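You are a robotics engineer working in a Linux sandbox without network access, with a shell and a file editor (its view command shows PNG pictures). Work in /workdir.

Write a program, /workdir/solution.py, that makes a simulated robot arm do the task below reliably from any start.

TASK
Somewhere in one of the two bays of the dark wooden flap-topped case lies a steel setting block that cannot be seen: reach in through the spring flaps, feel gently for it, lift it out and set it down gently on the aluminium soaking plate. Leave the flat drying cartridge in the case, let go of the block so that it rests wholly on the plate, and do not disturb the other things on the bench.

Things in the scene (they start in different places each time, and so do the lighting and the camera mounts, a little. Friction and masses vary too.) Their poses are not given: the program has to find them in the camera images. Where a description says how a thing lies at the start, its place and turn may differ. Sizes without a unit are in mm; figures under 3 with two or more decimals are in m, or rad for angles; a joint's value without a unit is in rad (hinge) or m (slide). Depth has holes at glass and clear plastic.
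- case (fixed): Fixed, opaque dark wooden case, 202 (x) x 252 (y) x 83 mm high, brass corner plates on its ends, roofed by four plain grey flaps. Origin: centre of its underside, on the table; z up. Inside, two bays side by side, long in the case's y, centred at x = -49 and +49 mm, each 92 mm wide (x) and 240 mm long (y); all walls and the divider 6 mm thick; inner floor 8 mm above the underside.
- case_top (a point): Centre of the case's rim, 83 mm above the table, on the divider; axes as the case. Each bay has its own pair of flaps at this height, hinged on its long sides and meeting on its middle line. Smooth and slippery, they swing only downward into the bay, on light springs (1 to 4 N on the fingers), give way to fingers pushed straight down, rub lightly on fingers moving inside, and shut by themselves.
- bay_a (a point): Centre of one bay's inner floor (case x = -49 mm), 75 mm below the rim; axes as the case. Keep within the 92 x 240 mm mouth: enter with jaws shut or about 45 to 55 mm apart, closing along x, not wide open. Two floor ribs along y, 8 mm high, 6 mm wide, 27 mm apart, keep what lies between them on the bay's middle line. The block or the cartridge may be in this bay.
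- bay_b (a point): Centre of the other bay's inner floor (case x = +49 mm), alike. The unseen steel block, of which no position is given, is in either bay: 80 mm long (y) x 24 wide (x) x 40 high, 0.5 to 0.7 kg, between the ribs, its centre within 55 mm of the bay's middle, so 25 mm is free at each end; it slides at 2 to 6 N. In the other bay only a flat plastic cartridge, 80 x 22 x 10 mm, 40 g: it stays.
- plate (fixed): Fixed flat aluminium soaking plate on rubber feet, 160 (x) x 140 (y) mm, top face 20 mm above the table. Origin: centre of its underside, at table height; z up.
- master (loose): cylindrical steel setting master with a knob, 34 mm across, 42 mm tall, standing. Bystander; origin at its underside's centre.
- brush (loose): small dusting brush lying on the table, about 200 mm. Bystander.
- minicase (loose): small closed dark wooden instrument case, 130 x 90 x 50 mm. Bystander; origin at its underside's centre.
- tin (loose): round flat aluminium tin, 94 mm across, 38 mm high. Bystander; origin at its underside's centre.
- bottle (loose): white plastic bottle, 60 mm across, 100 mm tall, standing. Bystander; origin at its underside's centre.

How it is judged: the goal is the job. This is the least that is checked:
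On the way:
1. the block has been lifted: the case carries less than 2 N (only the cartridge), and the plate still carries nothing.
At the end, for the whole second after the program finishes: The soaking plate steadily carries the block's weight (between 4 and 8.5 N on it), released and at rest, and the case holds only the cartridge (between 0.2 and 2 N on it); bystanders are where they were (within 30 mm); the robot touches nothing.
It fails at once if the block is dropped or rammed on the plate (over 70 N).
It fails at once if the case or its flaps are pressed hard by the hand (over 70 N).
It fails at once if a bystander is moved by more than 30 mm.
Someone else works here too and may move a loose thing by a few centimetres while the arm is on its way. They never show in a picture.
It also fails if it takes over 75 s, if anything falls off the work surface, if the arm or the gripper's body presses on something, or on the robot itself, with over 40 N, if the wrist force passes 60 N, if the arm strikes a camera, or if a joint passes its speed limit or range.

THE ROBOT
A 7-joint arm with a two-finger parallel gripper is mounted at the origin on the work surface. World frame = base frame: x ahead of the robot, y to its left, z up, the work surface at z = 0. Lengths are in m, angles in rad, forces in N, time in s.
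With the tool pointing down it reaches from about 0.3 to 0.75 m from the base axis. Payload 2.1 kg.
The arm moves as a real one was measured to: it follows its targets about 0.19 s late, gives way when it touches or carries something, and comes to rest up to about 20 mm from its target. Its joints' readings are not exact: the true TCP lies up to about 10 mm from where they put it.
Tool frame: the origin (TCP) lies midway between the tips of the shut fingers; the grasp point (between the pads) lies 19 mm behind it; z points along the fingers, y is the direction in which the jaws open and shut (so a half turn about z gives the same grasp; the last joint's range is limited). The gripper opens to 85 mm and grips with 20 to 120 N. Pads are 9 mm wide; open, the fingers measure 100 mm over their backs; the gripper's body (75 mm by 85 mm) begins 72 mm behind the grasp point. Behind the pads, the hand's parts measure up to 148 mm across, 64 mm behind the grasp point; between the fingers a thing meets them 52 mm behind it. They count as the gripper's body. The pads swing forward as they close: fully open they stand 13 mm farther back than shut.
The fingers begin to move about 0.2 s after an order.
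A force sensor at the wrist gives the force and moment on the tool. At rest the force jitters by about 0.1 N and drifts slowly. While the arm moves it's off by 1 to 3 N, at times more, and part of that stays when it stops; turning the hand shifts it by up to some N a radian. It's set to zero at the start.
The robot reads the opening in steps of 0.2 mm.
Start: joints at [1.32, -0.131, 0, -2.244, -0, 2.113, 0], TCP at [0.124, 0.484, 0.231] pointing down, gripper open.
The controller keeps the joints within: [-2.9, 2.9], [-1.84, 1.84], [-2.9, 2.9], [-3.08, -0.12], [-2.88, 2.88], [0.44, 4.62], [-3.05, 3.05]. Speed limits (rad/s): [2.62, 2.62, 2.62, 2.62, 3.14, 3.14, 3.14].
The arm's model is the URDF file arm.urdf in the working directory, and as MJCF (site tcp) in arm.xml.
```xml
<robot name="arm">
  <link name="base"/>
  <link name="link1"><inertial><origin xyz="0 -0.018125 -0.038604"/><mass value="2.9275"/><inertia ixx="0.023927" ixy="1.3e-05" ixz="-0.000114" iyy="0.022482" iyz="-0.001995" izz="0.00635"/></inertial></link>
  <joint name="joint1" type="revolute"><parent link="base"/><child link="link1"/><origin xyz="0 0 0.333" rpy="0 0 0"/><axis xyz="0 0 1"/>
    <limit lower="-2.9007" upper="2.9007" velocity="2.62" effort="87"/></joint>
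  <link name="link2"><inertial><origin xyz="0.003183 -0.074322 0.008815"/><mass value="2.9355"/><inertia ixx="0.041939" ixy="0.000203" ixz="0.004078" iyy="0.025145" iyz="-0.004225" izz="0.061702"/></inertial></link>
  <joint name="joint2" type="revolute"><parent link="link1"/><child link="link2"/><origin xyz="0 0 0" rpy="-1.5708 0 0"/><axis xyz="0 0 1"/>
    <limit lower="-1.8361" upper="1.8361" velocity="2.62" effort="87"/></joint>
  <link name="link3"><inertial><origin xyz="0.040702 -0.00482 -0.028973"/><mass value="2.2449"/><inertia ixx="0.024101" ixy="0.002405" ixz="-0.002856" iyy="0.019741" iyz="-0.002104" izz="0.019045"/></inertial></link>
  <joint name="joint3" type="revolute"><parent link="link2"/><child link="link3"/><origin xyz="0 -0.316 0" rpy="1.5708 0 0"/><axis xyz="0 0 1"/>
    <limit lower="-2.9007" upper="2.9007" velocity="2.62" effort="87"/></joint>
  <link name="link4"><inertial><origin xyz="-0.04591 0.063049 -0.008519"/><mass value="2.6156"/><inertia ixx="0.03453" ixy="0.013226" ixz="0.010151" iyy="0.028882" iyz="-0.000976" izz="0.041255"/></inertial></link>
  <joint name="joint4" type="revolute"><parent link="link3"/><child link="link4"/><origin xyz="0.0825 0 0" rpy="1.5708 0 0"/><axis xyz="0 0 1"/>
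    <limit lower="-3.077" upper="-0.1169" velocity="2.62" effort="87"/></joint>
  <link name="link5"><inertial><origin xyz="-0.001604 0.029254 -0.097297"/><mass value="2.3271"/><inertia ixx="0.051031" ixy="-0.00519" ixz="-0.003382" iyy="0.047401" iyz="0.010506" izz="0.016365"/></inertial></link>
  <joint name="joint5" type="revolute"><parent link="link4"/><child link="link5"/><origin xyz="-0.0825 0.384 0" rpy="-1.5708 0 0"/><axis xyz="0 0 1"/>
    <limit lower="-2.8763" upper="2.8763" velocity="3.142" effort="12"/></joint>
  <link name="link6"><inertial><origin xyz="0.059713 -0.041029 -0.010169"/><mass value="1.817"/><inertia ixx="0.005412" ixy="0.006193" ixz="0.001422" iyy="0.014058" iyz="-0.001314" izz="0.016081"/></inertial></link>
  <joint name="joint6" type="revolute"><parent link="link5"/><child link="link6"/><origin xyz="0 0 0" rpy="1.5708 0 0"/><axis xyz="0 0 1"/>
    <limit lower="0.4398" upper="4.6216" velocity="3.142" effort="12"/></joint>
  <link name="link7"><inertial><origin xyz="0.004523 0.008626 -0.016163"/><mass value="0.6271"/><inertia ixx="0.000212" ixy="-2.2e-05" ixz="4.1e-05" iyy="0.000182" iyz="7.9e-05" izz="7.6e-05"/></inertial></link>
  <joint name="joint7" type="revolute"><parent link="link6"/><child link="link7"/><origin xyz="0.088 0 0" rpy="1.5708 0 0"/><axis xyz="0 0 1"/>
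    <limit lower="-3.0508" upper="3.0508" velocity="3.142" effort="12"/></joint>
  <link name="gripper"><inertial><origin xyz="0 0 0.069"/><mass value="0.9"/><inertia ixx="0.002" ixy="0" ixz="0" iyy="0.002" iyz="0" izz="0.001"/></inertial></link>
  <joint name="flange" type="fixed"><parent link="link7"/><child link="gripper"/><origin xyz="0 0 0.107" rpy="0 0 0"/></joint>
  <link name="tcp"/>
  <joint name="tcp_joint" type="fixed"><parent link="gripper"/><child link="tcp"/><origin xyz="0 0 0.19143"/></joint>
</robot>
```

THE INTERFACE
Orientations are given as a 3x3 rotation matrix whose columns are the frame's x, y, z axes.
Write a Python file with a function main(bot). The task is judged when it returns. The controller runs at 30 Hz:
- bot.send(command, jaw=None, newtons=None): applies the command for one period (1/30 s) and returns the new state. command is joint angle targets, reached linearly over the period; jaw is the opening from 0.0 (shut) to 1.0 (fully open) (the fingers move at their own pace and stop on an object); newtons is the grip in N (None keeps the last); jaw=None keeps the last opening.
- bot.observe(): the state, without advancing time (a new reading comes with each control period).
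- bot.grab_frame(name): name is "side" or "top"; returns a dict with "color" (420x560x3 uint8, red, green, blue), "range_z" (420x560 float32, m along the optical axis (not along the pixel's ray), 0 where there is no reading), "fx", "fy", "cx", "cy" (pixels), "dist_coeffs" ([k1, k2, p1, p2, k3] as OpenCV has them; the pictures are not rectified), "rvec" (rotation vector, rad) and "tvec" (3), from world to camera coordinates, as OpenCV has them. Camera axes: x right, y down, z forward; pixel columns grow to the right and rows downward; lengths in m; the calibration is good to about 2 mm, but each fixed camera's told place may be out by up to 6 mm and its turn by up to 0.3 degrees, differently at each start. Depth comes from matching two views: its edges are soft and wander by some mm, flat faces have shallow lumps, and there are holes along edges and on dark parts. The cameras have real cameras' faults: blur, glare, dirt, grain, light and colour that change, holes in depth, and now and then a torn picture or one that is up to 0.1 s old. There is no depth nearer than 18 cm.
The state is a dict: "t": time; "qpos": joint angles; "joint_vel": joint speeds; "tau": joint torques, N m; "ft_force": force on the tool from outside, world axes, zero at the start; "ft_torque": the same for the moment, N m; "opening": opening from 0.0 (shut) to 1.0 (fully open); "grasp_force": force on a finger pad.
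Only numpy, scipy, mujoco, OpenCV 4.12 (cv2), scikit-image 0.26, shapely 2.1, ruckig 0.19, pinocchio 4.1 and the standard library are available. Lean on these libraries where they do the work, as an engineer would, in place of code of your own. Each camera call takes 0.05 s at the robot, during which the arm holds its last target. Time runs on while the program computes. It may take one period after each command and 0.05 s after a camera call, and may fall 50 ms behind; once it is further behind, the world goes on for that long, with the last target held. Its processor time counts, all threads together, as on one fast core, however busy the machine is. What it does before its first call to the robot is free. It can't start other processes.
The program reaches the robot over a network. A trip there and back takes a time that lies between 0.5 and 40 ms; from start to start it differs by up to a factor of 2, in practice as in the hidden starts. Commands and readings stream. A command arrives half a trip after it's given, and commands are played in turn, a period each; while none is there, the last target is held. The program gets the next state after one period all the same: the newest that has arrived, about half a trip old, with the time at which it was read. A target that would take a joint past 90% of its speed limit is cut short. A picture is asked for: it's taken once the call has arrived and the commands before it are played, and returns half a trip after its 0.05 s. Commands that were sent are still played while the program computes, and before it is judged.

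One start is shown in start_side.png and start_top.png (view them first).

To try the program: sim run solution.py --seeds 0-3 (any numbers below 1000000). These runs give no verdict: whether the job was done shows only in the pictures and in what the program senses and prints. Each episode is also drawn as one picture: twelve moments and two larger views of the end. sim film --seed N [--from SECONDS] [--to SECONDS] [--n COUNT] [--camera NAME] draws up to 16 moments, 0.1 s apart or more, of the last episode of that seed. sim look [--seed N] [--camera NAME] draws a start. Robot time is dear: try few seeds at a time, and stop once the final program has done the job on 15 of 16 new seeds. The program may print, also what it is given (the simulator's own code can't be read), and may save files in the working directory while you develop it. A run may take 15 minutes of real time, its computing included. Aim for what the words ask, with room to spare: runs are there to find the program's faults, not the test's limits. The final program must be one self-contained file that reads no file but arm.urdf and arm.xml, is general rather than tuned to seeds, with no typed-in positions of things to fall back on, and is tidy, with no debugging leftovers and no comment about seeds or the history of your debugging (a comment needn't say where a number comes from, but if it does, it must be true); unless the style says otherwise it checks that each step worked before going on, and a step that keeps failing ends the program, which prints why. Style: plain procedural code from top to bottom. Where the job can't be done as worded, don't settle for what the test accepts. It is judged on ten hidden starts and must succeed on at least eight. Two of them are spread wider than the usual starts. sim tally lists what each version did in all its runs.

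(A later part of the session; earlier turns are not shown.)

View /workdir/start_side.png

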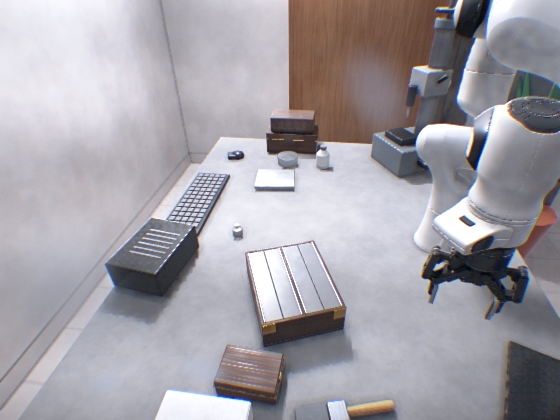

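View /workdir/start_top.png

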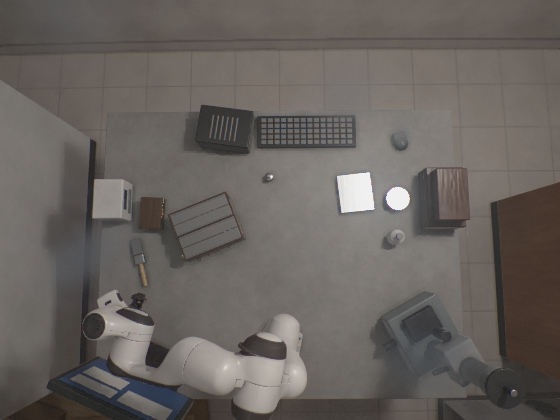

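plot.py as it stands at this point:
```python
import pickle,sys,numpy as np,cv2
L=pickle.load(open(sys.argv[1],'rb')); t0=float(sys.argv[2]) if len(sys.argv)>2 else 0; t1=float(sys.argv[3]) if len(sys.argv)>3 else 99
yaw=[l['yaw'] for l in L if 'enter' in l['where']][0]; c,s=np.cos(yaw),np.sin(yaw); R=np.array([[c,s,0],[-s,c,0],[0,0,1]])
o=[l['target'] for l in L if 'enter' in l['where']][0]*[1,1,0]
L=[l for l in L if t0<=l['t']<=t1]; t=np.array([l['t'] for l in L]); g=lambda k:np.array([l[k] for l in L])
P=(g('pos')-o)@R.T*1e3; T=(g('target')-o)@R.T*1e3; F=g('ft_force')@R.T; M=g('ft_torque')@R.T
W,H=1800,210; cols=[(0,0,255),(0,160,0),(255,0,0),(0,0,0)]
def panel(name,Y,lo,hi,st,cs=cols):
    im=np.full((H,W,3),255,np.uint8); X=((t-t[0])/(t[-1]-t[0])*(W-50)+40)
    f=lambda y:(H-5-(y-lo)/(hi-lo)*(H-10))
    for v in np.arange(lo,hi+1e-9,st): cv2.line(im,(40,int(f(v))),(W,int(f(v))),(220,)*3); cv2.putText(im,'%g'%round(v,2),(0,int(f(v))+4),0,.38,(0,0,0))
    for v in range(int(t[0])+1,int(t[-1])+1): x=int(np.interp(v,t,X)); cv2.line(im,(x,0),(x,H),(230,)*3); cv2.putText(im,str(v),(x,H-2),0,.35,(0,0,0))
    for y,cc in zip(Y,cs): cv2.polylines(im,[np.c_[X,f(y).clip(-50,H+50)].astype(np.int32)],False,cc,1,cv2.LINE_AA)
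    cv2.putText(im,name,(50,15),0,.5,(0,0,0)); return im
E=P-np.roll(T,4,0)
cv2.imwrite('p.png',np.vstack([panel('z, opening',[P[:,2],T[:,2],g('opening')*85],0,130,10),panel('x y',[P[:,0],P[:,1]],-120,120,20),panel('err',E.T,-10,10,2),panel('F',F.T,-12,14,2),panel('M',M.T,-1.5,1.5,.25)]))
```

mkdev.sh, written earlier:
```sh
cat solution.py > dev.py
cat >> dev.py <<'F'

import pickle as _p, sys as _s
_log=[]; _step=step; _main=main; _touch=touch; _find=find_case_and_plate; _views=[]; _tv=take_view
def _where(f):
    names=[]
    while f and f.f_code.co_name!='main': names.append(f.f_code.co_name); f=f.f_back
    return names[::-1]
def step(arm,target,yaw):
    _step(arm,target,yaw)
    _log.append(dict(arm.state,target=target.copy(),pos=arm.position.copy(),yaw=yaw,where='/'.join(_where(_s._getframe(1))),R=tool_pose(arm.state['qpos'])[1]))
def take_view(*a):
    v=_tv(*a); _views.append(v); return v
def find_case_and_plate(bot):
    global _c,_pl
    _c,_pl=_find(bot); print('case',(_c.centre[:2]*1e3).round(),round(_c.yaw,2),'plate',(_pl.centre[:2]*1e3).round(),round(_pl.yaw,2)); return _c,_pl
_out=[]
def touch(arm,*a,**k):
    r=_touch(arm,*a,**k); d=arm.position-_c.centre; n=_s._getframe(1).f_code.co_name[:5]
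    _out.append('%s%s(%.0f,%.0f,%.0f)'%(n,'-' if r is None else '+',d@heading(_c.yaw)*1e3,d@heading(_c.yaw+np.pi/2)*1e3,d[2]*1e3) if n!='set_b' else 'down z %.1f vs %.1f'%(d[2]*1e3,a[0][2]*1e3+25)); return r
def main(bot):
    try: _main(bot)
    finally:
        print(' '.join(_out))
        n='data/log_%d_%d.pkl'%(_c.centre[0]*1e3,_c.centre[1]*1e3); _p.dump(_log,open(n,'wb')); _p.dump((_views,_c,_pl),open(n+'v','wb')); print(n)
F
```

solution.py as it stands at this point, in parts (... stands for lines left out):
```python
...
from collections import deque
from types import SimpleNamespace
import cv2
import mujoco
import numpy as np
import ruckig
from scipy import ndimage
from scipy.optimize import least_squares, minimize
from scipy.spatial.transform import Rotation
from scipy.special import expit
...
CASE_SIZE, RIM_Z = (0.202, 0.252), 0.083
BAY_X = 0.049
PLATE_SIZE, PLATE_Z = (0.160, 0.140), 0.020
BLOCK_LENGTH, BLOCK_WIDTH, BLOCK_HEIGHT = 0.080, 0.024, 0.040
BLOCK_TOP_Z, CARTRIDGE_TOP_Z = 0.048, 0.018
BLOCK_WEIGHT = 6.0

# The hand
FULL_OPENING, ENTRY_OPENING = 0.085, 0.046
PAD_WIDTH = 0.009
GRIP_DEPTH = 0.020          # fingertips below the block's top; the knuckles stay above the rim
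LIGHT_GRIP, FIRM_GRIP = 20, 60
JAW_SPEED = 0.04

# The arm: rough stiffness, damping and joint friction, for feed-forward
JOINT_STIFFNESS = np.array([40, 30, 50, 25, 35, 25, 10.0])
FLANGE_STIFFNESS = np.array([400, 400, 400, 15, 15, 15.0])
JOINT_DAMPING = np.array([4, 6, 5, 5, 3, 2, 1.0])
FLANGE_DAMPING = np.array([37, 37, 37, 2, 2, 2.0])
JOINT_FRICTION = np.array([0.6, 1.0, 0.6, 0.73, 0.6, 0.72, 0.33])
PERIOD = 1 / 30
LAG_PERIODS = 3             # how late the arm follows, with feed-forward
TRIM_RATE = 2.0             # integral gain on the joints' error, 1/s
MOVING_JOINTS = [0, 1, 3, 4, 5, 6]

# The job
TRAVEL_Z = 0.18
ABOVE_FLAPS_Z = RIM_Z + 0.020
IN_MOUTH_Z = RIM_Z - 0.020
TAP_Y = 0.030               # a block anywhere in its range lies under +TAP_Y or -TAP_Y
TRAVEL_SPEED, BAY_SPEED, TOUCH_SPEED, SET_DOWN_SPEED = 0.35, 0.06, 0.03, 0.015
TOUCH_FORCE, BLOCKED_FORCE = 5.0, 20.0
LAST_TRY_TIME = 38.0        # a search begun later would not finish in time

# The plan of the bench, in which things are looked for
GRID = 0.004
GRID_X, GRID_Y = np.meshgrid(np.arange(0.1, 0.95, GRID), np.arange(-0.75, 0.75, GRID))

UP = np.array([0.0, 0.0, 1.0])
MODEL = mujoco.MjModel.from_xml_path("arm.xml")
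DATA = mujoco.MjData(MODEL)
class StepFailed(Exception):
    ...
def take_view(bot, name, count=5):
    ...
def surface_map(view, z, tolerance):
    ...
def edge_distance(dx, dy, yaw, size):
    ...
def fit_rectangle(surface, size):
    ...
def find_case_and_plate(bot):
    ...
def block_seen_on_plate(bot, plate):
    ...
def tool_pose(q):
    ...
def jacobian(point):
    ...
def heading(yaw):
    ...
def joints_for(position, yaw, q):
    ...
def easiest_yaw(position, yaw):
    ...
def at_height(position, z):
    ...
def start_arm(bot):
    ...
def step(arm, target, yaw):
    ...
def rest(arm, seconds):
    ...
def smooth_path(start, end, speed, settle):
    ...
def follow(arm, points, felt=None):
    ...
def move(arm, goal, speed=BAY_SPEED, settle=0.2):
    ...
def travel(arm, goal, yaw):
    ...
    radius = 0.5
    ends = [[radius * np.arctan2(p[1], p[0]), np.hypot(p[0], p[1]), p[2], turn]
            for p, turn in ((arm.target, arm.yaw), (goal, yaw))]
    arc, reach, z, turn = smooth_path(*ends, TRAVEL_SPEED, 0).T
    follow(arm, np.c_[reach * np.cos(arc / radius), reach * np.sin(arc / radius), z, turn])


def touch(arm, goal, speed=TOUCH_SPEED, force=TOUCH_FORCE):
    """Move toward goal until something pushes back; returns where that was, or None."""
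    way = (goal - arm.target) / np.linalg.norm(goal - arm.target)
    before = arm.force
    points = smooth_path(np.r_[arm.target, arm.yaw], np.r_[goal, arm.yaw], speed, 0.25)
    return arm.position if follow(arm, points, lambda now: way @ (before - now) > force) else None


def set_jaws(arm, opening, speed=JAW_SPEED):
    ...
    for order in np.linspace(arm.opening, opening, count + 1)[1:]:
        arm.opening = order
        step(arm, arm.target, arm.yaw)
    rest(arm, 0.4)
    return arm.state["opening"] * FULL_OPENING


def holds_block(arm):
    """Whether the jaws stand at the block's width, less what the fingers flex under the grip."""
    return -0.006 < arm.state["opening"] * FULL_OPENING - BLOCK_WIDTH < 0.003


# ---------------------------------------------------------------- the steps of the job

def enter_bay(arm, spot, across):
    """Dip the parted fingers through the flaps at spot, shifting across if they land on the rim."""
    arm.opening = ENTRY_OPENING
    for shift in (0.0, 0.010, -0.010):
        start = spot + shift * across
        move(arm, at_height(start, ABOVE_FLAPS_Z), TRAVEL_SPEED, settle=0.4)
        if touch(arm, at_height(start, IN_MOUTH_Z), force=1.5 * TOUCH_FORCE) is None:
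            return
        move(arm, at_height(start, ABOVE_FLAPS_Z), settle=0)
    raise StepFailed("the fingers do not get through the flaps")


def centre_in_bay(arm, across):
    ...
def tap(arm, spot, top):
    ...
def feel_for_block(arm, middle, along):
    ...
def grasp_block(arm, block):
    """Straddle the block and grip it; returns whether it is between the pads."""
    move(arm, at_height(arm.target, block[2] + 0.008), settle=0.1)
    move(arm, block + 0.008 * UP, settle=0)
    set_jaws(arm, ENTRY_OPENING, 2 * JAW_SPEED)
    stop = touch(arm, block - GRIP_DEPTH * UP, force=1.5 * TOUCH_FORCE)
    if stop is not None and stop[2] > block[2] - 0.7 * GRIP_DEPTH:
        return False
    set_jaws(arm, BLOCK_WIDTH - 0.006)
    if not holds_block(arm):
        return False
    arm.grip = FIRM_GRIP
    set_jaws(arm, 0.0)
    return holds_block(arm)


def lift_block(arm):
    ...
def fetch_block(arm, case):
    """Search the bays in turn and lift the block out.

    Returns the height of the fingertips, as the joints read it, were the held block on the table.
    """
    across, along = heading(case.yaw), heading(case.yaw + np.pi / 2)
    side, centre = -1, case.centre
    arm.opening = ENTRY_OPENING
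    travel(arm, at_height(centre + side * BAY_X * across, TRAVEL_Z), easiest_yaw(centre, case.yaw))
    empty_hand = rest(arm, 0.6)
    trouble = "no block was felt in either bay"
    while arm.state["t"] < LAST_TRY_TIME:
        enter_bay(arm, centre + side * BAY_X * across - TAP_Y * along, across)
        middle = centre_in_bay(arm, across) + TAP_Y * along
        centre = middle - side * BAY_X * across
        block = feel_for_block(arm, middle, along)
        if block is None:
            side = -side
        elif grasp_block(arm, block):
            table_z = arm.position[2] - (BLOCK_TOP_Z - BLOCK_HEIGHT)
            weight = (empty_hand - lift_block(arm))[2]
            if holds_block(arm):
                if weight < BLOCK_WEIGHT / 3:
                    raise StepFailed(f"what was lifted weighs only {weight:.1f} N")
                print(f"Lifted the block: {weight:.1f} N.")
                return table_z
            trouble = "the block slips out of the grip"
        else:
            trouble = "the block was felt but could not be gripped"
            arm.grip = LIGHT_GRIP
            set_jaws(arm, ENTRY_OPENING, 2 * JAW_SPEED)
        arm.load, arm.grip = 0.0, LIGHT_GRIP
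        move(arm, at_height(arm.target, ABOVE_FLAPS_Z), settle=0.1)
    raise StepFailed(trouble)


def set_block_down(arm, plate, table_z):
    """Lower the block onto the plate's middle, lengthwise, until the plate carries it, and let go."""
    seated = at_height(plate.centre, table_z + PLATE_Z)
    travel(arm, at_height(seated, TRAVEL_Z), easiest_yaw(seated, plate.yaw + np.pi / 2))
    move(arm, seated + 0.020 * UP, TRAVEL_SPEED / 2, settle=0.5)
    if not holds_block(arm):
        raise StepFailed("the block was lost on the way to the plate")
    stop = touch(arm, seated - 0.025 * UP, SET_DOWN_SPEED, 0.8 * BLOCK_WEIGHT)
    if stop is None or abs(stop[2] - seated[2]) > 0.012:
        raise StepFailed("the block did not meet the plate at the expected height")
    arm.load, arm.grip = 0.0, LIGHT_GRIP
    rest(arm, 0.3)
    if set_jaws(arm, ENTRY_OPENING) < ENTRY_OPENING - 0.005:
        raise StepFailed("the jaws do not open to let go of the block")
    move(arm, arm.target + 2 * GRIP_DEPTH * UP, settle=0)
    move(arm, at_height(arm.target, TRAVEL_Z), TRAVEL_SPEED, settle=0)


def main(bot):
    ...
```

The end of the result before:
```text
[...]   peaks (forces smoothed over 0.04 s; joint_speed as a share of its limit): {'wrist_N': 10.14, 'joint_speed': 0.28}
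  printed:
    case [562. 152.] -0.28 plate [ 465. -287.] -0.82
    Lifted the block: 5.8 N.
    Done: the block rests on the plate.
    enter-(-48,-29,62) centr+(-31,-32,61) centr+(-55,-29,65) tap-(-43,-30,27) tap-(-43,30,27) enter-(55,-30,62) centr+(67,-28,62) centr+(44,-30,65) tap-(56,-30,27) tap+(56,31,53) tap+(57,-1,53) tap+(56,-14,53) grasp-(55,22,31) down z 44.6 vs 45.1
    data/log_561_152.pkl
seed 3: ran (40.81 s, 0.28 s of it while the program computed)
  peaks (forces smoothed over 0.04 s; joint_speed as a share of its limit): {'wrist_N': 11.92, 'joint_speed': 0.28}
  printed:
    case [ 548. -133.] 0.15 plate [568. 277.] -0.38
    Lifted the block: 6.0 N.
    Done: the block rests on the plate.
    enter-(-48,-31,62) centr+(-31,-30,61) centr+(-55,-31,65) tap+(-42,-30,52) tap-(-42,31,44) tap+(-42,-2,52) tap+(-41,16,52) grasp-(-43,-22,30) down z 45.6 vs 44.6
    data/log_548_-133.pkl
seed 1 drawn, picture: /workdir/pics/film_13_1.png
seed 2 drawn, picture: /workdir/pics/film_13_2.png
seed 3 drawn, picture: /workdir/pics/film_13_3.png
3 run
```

```bash
cd /workdir; python3 plot.py data/log_593_-185.pkl 3; sim film --seed 1 --from 38 --to 53 --n 16 --camera side
```

View /workdir/p.png

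View /workdir/pics/film_13_1.png

```text
picture: /workdir/pics/part_0_1.png
```

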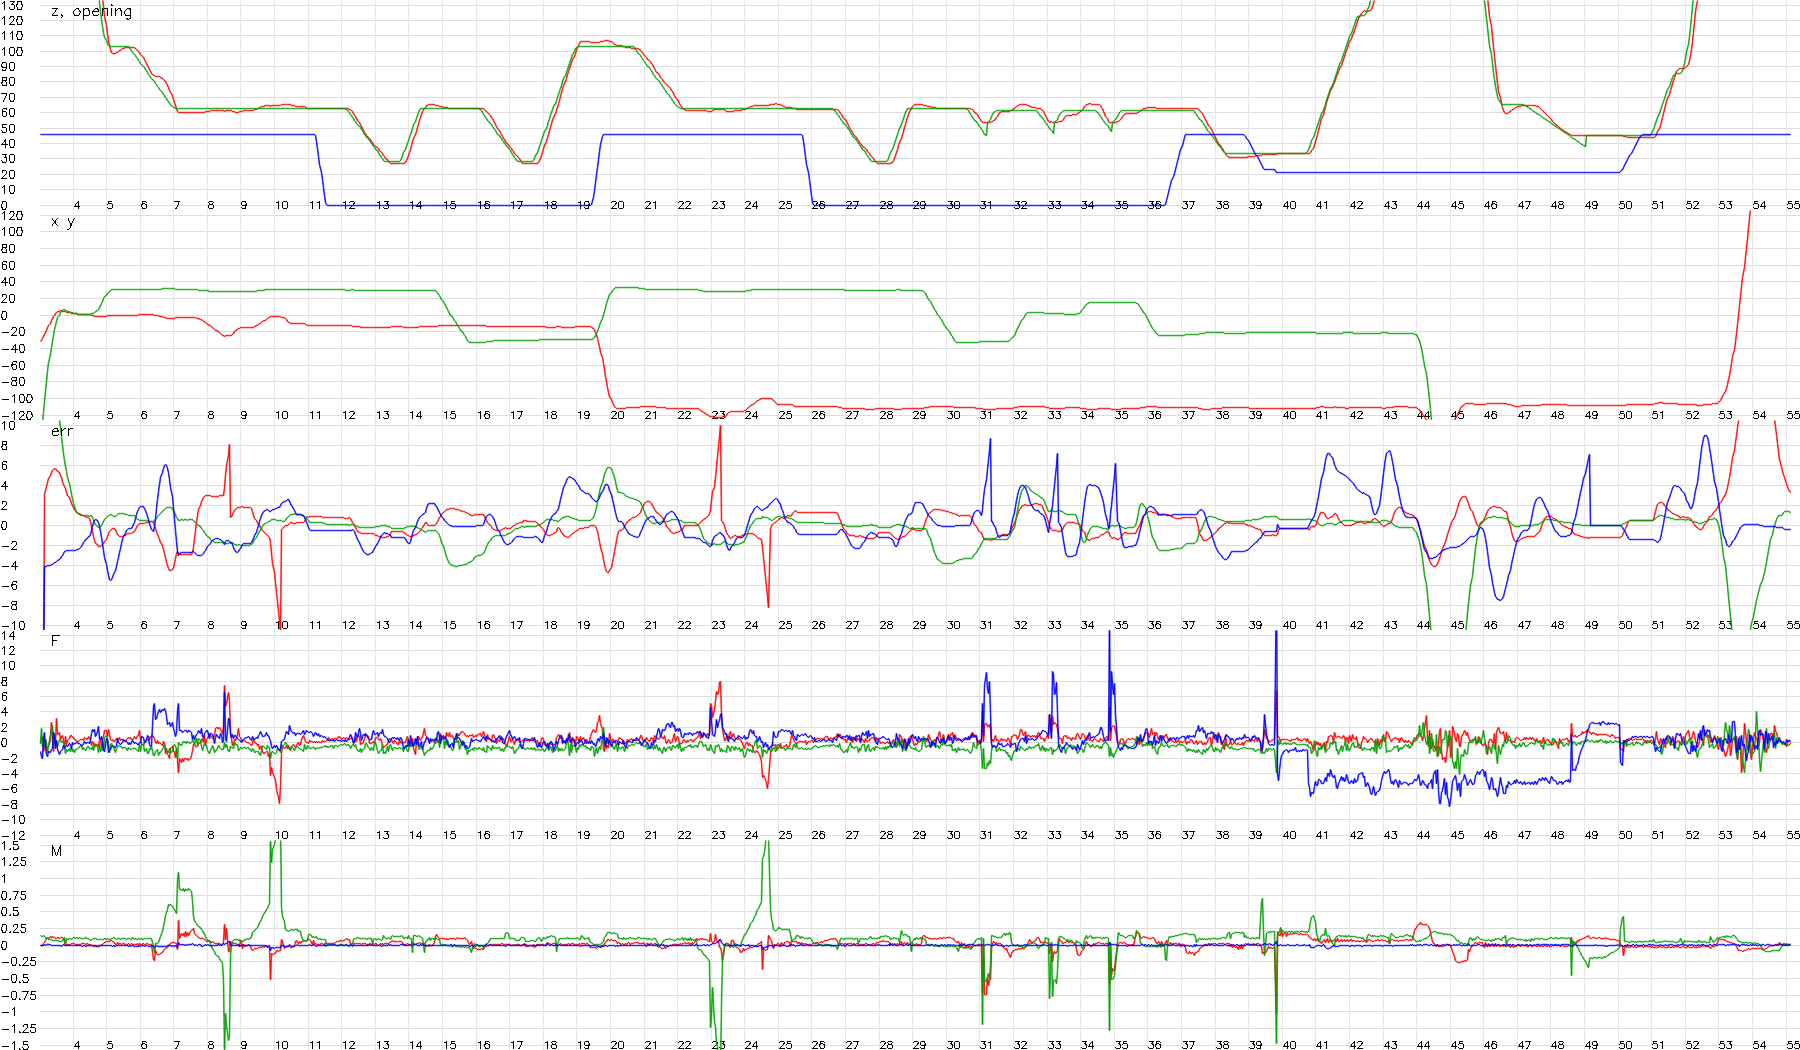

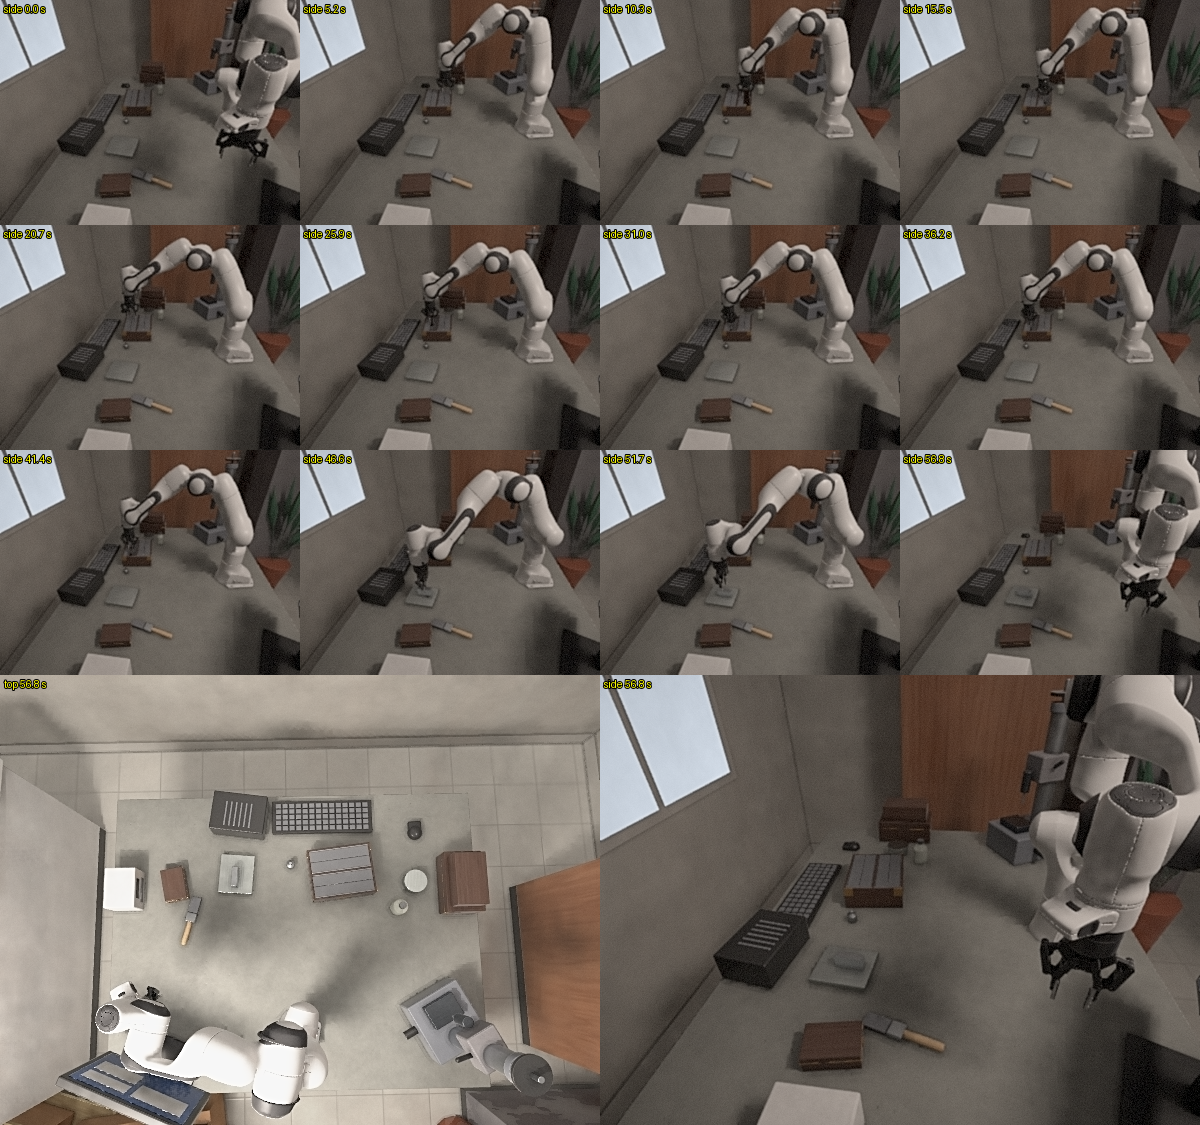

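```bash
cd /workdir; python3 - <<'E'
s=open('solution.py').read()
s=s.replace('''def holds_block(arm):''','''def set_grip(arm, newtons):
    """Ease the grip to a force."""
    for order in np.linspace(arm.grip, newtons, 12):
        arm.grip = order
        step(arm, arm.target, arm.yaw)


def holds_block(arm):''')
s=s.replace('''    set_jaws(arm, BLOCK_WIDTH - 0.006)
    if not holds_block(arm):
        return False
    arm.grip = FIRM_GRIP
    set_jaws(arm, 0.0)
    return holds_block(arm)
''','''    set_jaws(arm, BLOCK_WIDTH / 2)
    set_grip(arm, FIRM_GRIP)
    rest(arm, 0.2)
    return holds_block(arm)
''')
s=s.replace('''    arm.load, arm.grip = 0.0, LIGHT_GRIP
    rest(arm, 0.3)
''','''    arm.load = 0.0
    set_grip(arm, LIGHT_GRIP)
''')
s=s.replace("LAST_TRY_TIME = 38.0","LAST_TRY_TIME = 36.0").replace("ABOVE_FLAPS_Z = RIM_Z + 0.020","ABOVE_FLAPS_Z = RIM_Z + 0.024")
open('solution.py','w').write(s)
E
cat > sc.py <<'E'
import glob,pickle,numpy as np,cv2,solution as S
def scores(surface,size):
    border=.02; G=S.GRID; reach=int((np.hypot(*size)/2+2*border)/G); dx,dy=np.meshgrid(*2*[np.arange(-reach,reach+1)*G]); A=[]
    for yaw in np.arange(-np.pi/2,np.pi/2,np.pi/24):
        d=S.edge_distance(dx,dy,yaw,size); i,a=d<0,(d>=0)&(d<border)
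        A.append(cv2.filter2D(surface,-1,((i/i.sum()-a/a.sum())/2).astype(np.float32),borderType=cv2.BORDER_CONSTANT))
    A=np.max(A,0); c=A.argmax(); far=np.hypot(S.GRID_X-S.GRID_X.flat[c],S.GRID_Y-S.GRID_Y.flat[c])>.12
    return '%.2f/%.2f'%(A.max(),A[far].max())
ims=[]
for fn in sorted(glob.glob('data/cap*')):
    o=pickle.load(open(fn,'rb'))
    class B:
        i=0
        def grab_frame(s,n): s.i+=1; return o[n][s.i%5]
    r=[];row=[]
    for n in('top','side'):
        v=S.take_view(B(),n); a=S.surface_map(v,S.RIM_Z,.015); b=S.surface_map(v,S.PLATE_Z,.01); r+=[n,scores(a,S.CASE_SIZE),scores(b,S.PLATE_SIZE),S.block_seen_on_plate(B(),S.find_case_and_plate(B())[1])]
        row.append(np.dstack([a,b,b]).transpose(1,0,2)[::-1,::-1])
    print(r); ims.append(np.hstack(row))
cv2.imwrite('m.png',(np.hstack([np.vstack(ims[:4]),np.vstack(ims[4:8])])*127+128).astype(np.uint8))
E
python3 sc.py
sh mkdev.sh; cat >> dev.py <<'E'
_f2=find_case_and_plate
def find_case_and_plate(bot):
    c,p=_f2(bot); c.centre=c.centre+0.026*heading(c.yaw)+0.012*heading(c.yaw+np.pi/2); return c,p
E
cp dev.py dev_shift.py; sim run dev_shift.py --seeds 3
```

View /workdir/m.png

```text
['top', '0.92/0.51', '0.90/0.71', False, 'side', '0.80/0.56', '0.89/0.67', False]
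['top', '0.92/0.52', '0.91/0.70', False, 'side', '0.78/0.62', '0.81/0.67', False]
['top', '0.92/0.59', '0.89/0.71', False, 'side', '0.77/0.63', '0.87/0.69', False]
['top', '0.92/0.54', '0.89/0.71', False, 'side', '0.81/0.60', '0.74/0.67', False]
['top', '0.90/0.53', '0.90/0.70', False, 'side', '0.69/0.60', '0.87/0.67', False]
['top', '0.92/0.51', '0.89/0.69', False, 'side', '0.84/0.61', '0.82/0.67', False]
['top', '0.91/0.53', '0.90/0.70', False, 'side', '0.82/0.59', '0.72/0.68', False]
['top', '0.92/0.60', '0.88/0.71', False, 'side', '0.79/0.62', '0.88/0.66', False]
seed 3: ran (15.1 s, 0.28 s of it while the program computed)
  peaks (forces smoothed over 0.04 s; joint_speed as a share of its limit): {'wrist_N': 9.33, 'joint_speed': 0.28}
  printed:
    case [ 548. -133.] 0.15 plate [568. 277.] -0.38
    Stopped: the bay's side is not where it should be.
    enter+(-49,-30,85) enter-(-35,-30,59) centr+(-27,-28,61) centr+(-36,-29,65) centr-(-6,-29,61)
    data/log_572_-117.pkl
seed 3 drawn, picture: /workdir/pics/film_14_3.png
1 run
```

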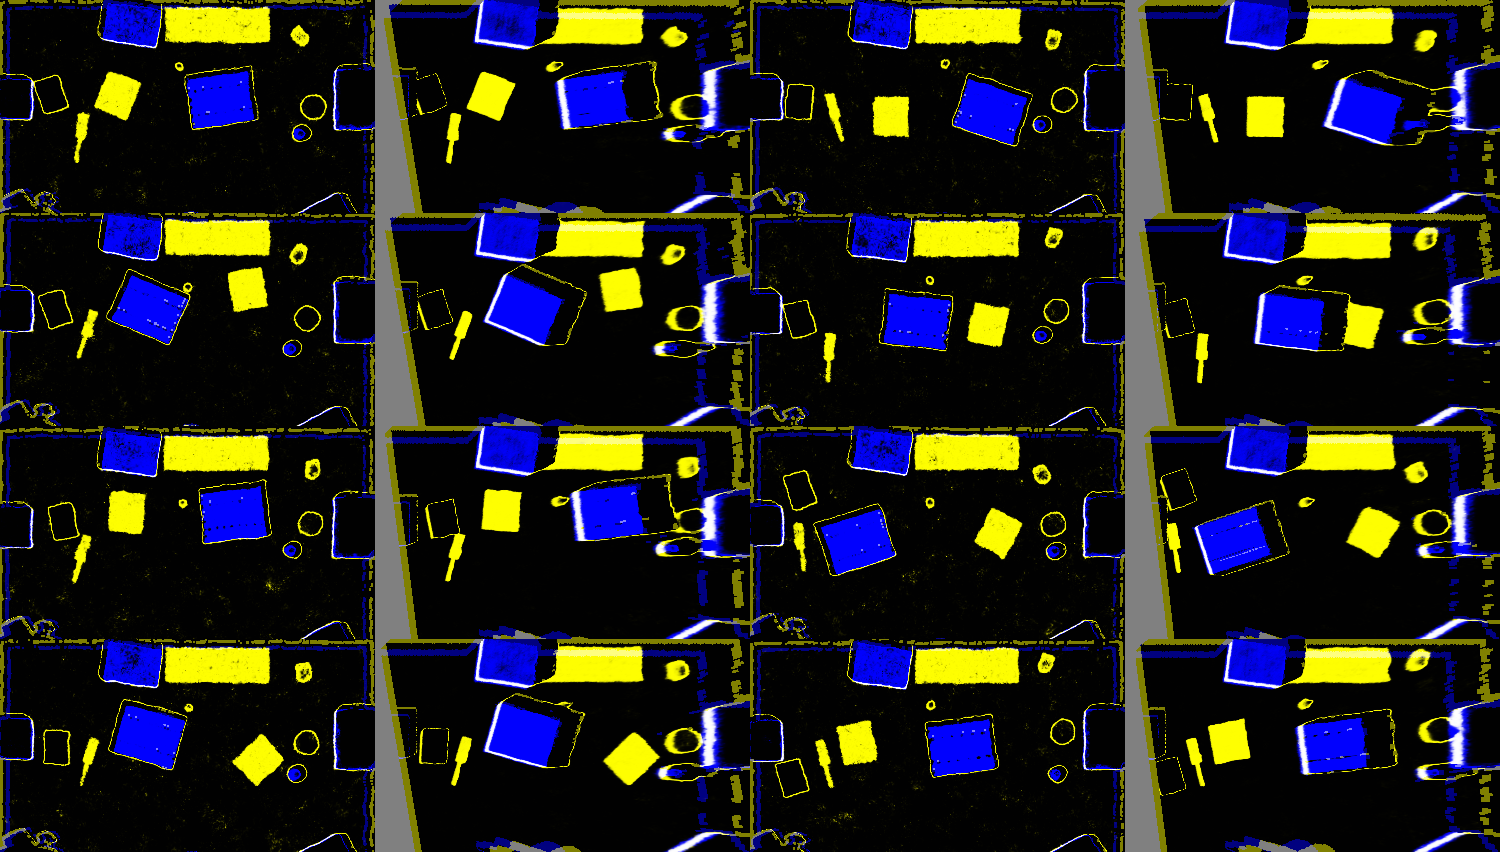

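```bash
cd /workdir; python3 - <<'E'
s=open('solution.py').read()
a=s.index("def enter_bay"); b=s.index("def tap(")
s=s[:a]+'''def feel_bay_middle(arm, across, free):
    """Touch the bay's two long sides; returns the point midway, or None if this is no bay's width.

    free is the force on the hand when it touches nothing.
    """
    start, walls = arm.target, []
    for side in (1, -1):
        wall = touch(arm, start + side * 0.032 * across, before=free)
        if wall is None:
            return None
        walls.append(across @ (wall - start))
        move(arm, arm.target - side * 0.008 * across)
    if not BAY_PLAY[0] < walls[0] - walls[1] < BAY_PLAY[1]:
        return None
    return start + np.mean(walls) * across


def enter_bay(arm, spot, across):
    """Dip the parted fingers through the flaps near spot and centre them; returns where they stand."""
    arm.opening = ENTRY_OPENING
    # The shifts are enough to clear the rim, but too small to carry a finger over the divider.
    for shift in (0.0, 0.007, -0.007):
        start = spot + shift * across
        move(arm, at_height(start, ABOVE_FLAPS_Z), TRAVEL_SPEED, settle=0)
        free = rest(arm, 0.4)
        if touch(arm, at_height(start, IN_MOUTH_Z), force=1.5 * TOUCH_FORCE) is None:
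            middle = feel_bay_middle(arm, across, free)
            if middle is not None:
                move(arm, middle, settle=0)
                return middle
        move(arm, at_height(arm.target, ABOVE_FLAPS_Z), settle=0)
    raise StepFailed("the fingers do not find their way into the bay")


'''+s[b:]
s=s.replace('''        enter_bay(arm, centre + side * BAY_X * across - TAP_Y * along, across)
        middle = centre_in_bay(arm, across) + TAP_Y * along
''','''        first_tap = centre + side * BAY_X * across - TAP_Y * along
        middle = enter_bay(arm, first_tap, across) + TAP_Y * along
''')
s=s.replace('''force=TOUCH_FORCE):
    """Move toward goal until something pushes back; returns where that was, or None."""''','''force=TOUCH_FORCE, before=None):
    """Move toward goal until something pushes back; returns where that was, or None.

    The push is counted from the reading before, which by default is the present one.
    """''').replace("    before = arm.force\n","    before = arm.force if before is None else before\n")
s=s.replace("LIGHT_GRIP, FIRM_GRIP = 20, 60","BAY_PLAY = (0.013, 0.031)   # how far the parted fingers can move across a bay\nLIGHT_GRIP, FIRM_GRIP = 20, 60")
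open('solution.py','w').write(s)
E
sh mkdev.sh; cp dev.py dev_shift.py;  cat >> dev_shift.py <<'E'
_f2=find_case_and_plate
def find_case_and_plate(bot):
    c,p=_f2(bot); c.centre=c.centre+0.026*heading(c.yaw)+0.012*heading(c.yaw+np.pi/2); return c,p
E
cat >> dev.py <<'E'
_f2=find_case_and_plate
def find_case_and_plate(bot):
    c,p=_f2(bot); o=fit_rectangle(surface_map(take_view(bot,'side'),RIM_Z,.015),CASE_SIZE)
    if o: print('side-top',((o.centre-c.centre)*1e3).round(1),round(o.yaw-c.yaw,3))
    return c,p
E
sim run dev_shift.py --seeds 2-3; sim run dev.py --seeds 4-7
```

```text
seed 2: ran (57.79 s, 0.19 s of it while the program computed)
  peaks (forces smoothed over 0.04 s; joint_speed as a share of its limit): {'wrist_N': 9.5, 'joint_speed': 0.28}
  printed:
    case [562. 152.] -0.28 plate [ 465. -287.] -0.82
    Lifted the block: 6.3 N.
    Done: the block rests on the plate.
    enter+(-49,-30,86) enter+(-42,-30,86) enter-(-59,-29,59) feel_+(-59,-29,59) feel_+(-81,-29,65) tap-(-70,-30,27) tap-(-70,31,27) enter-(29,-30,62) feel_+(41,-28,62) feel_+(18,-30,65) tap+(30,-30,53) tap+(30,32,53) tap+(30,45,53) grasp-(29,8,31) down z 44.4 vs 44.9
    data/log_589_156.pkl
seed 3: ran (44.54 s, 0.28 s of it while the program computed)
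  peaks (forces smoothed over 0.04 s; joint_speed as a share of its limit): {'wrist_N': 11.75, 'joint_speed': 0.28}
  printed:
    case [ 548. -133.] 0.15 plate [568. 277.] -0.38
    Lifted the block: 5.6 N.
    Done: the block rests on the plate.
    enter+(-49,-30,85) enter+(-42,-30,86) enter-(-59,-30,58) feel_+(-59,-30,58) feel_+(-80,-31,65) tap+(-70,-30,52) tap-(-69,31,41) tap+(-69,-2,52) tap+(-68,16,52) grasp-(-69,-22,30) down z 45.3 vs 44.3
    data/log_572_-117.pkl
seed 2 drawn, picture: /workdir/pics/film_16_2.png
seed 3 drawn, picture: /workdir/pics/film_16_3.png
2 run
seed 4: ran (58.87 s, 0.35 s of it while the program computed)
  peaks (forces smoothed over 0.04 s; joint_speed as a share of its limit): {'wrist_N': 8.87, 'joint_speed': 0.4}
  printed:
    case [487. 315.] 0.3 plate [ 522. -245.] -0.49
    side-top [2.3 4.5 0. ] 0.011
    Lifted the block: 6.5 N.
    Done: the block rests on the plate.
    enter-(-48,-30,61) feel_+(-28,-31,61) feel_+(-51,-30,65) tap-(-39,-30,27) tap-(-39,31,27) enter-(59,-30,62) feel_+(70,-28,62) feel_+(47,-30,65) tap-(59,-30,27) tap+(60,31,53) tap+(58,-1,53) tap-(59,-15,42) grasp-(59,37,31) down z 45.0 vs 45.2
    data/log_486_315.pkl
seed 5: ran (42.85 s, 0.29 s of it while the program computed)
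  peaks (forces smoothed over 0.04 s; joint_speed as a share of its limit): {'wrist_N': 11.02, 'joint_speed': 0.28}
  printed:
    case [ 501. -213.] -0.32 plate [483. 184.] -0.01
    Lifted the block: 6.5 N.
    Done: the block rests on the plate.
    enter-(-48,-30,62) feel_+(-29,-31,61) feel_+(-52,-29,65) tap-(-39,-30,29) tap+(-39,31,52) tap+(-41,-1,52) tap+(-38,-14,52) grasp-(-41,22,30) down z 44.5 vs 44.2
    data/log_501_-213.pkl
seed 6: ran (58.33 s, 0.39 s of it while the program computed)
  peaks (forces smoothed over 0.04 s; joint_speed as a share of its limit): {'wrist_N': 10.33, 'joint_speed': 0.28}
  printed:
    case [515.  79.] -0.12 plate [ 502. -203.] -0.2
    side-top [-2.7 14.1  0. ] -0.006
    Lifted the block: 6.6 N.
    Done: the block rests on the plate.
    enter-(-47,-30,62) feel_+(-29,-31,61) feel_+(-52,-29,65) tap-(-41,-30,27) tap-(-40,30,27) enter-(58,-30,62) feel_+(69,-28,61) feel_+(46,-30,65) tap-(58,-30,27) tap+(58,31,53) tap-(57,-1,41) tap+(57,17,53) grasp-(57,52,30) down z 44.5 vs 44.7
    data/log_515_79.pkl
seed 7: ran (41.32 s, 0.29 s of it while the program computed)
  peaks (forces smoothed over 0.04 s; joint_speed as a share of its limit): {'wrist_N': 11.47, 'joint_speed': 0.28}
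  printed:
    case [514. -97.] 0.13 plate [533. 318.] 0.19
    side-top [ 5.7 20.1  0. ] -0.015
    Lifted the block: 5.8 N.
    Done: the block rests on the plate.
    enter-(-48,-30,61) feel_+(-25,-29,61) feel_+(-49,-31,65) tap+(-37,-29,52) tap-(-37,31,40) tap+(-37,-2,52) tap+(-36,16,52) grasp-(-37,-22,29) down z 45.6 vs 44.3
    data/log_513_-97.pkl
seed 4 drawn, picture: /workdir/pics/film_20_4.png
seed 5 drawn, picture: /workdir/pics/film_20_5.png
seed 6 drawn, picture: /workdir/pics/film_20_6.png
seed 7 drawn, picture: /workdir/pics/film_20_7.png
4 run
```

```bash
cd /workdir; python3 plot.py data/log_501_-213.pkl 4; sim film --seed 4 --from 40 --to 54 --n 16 --camera side
```

View /workdir/p.png

```text
picture: /workdir/pics/part_1_4.png
```

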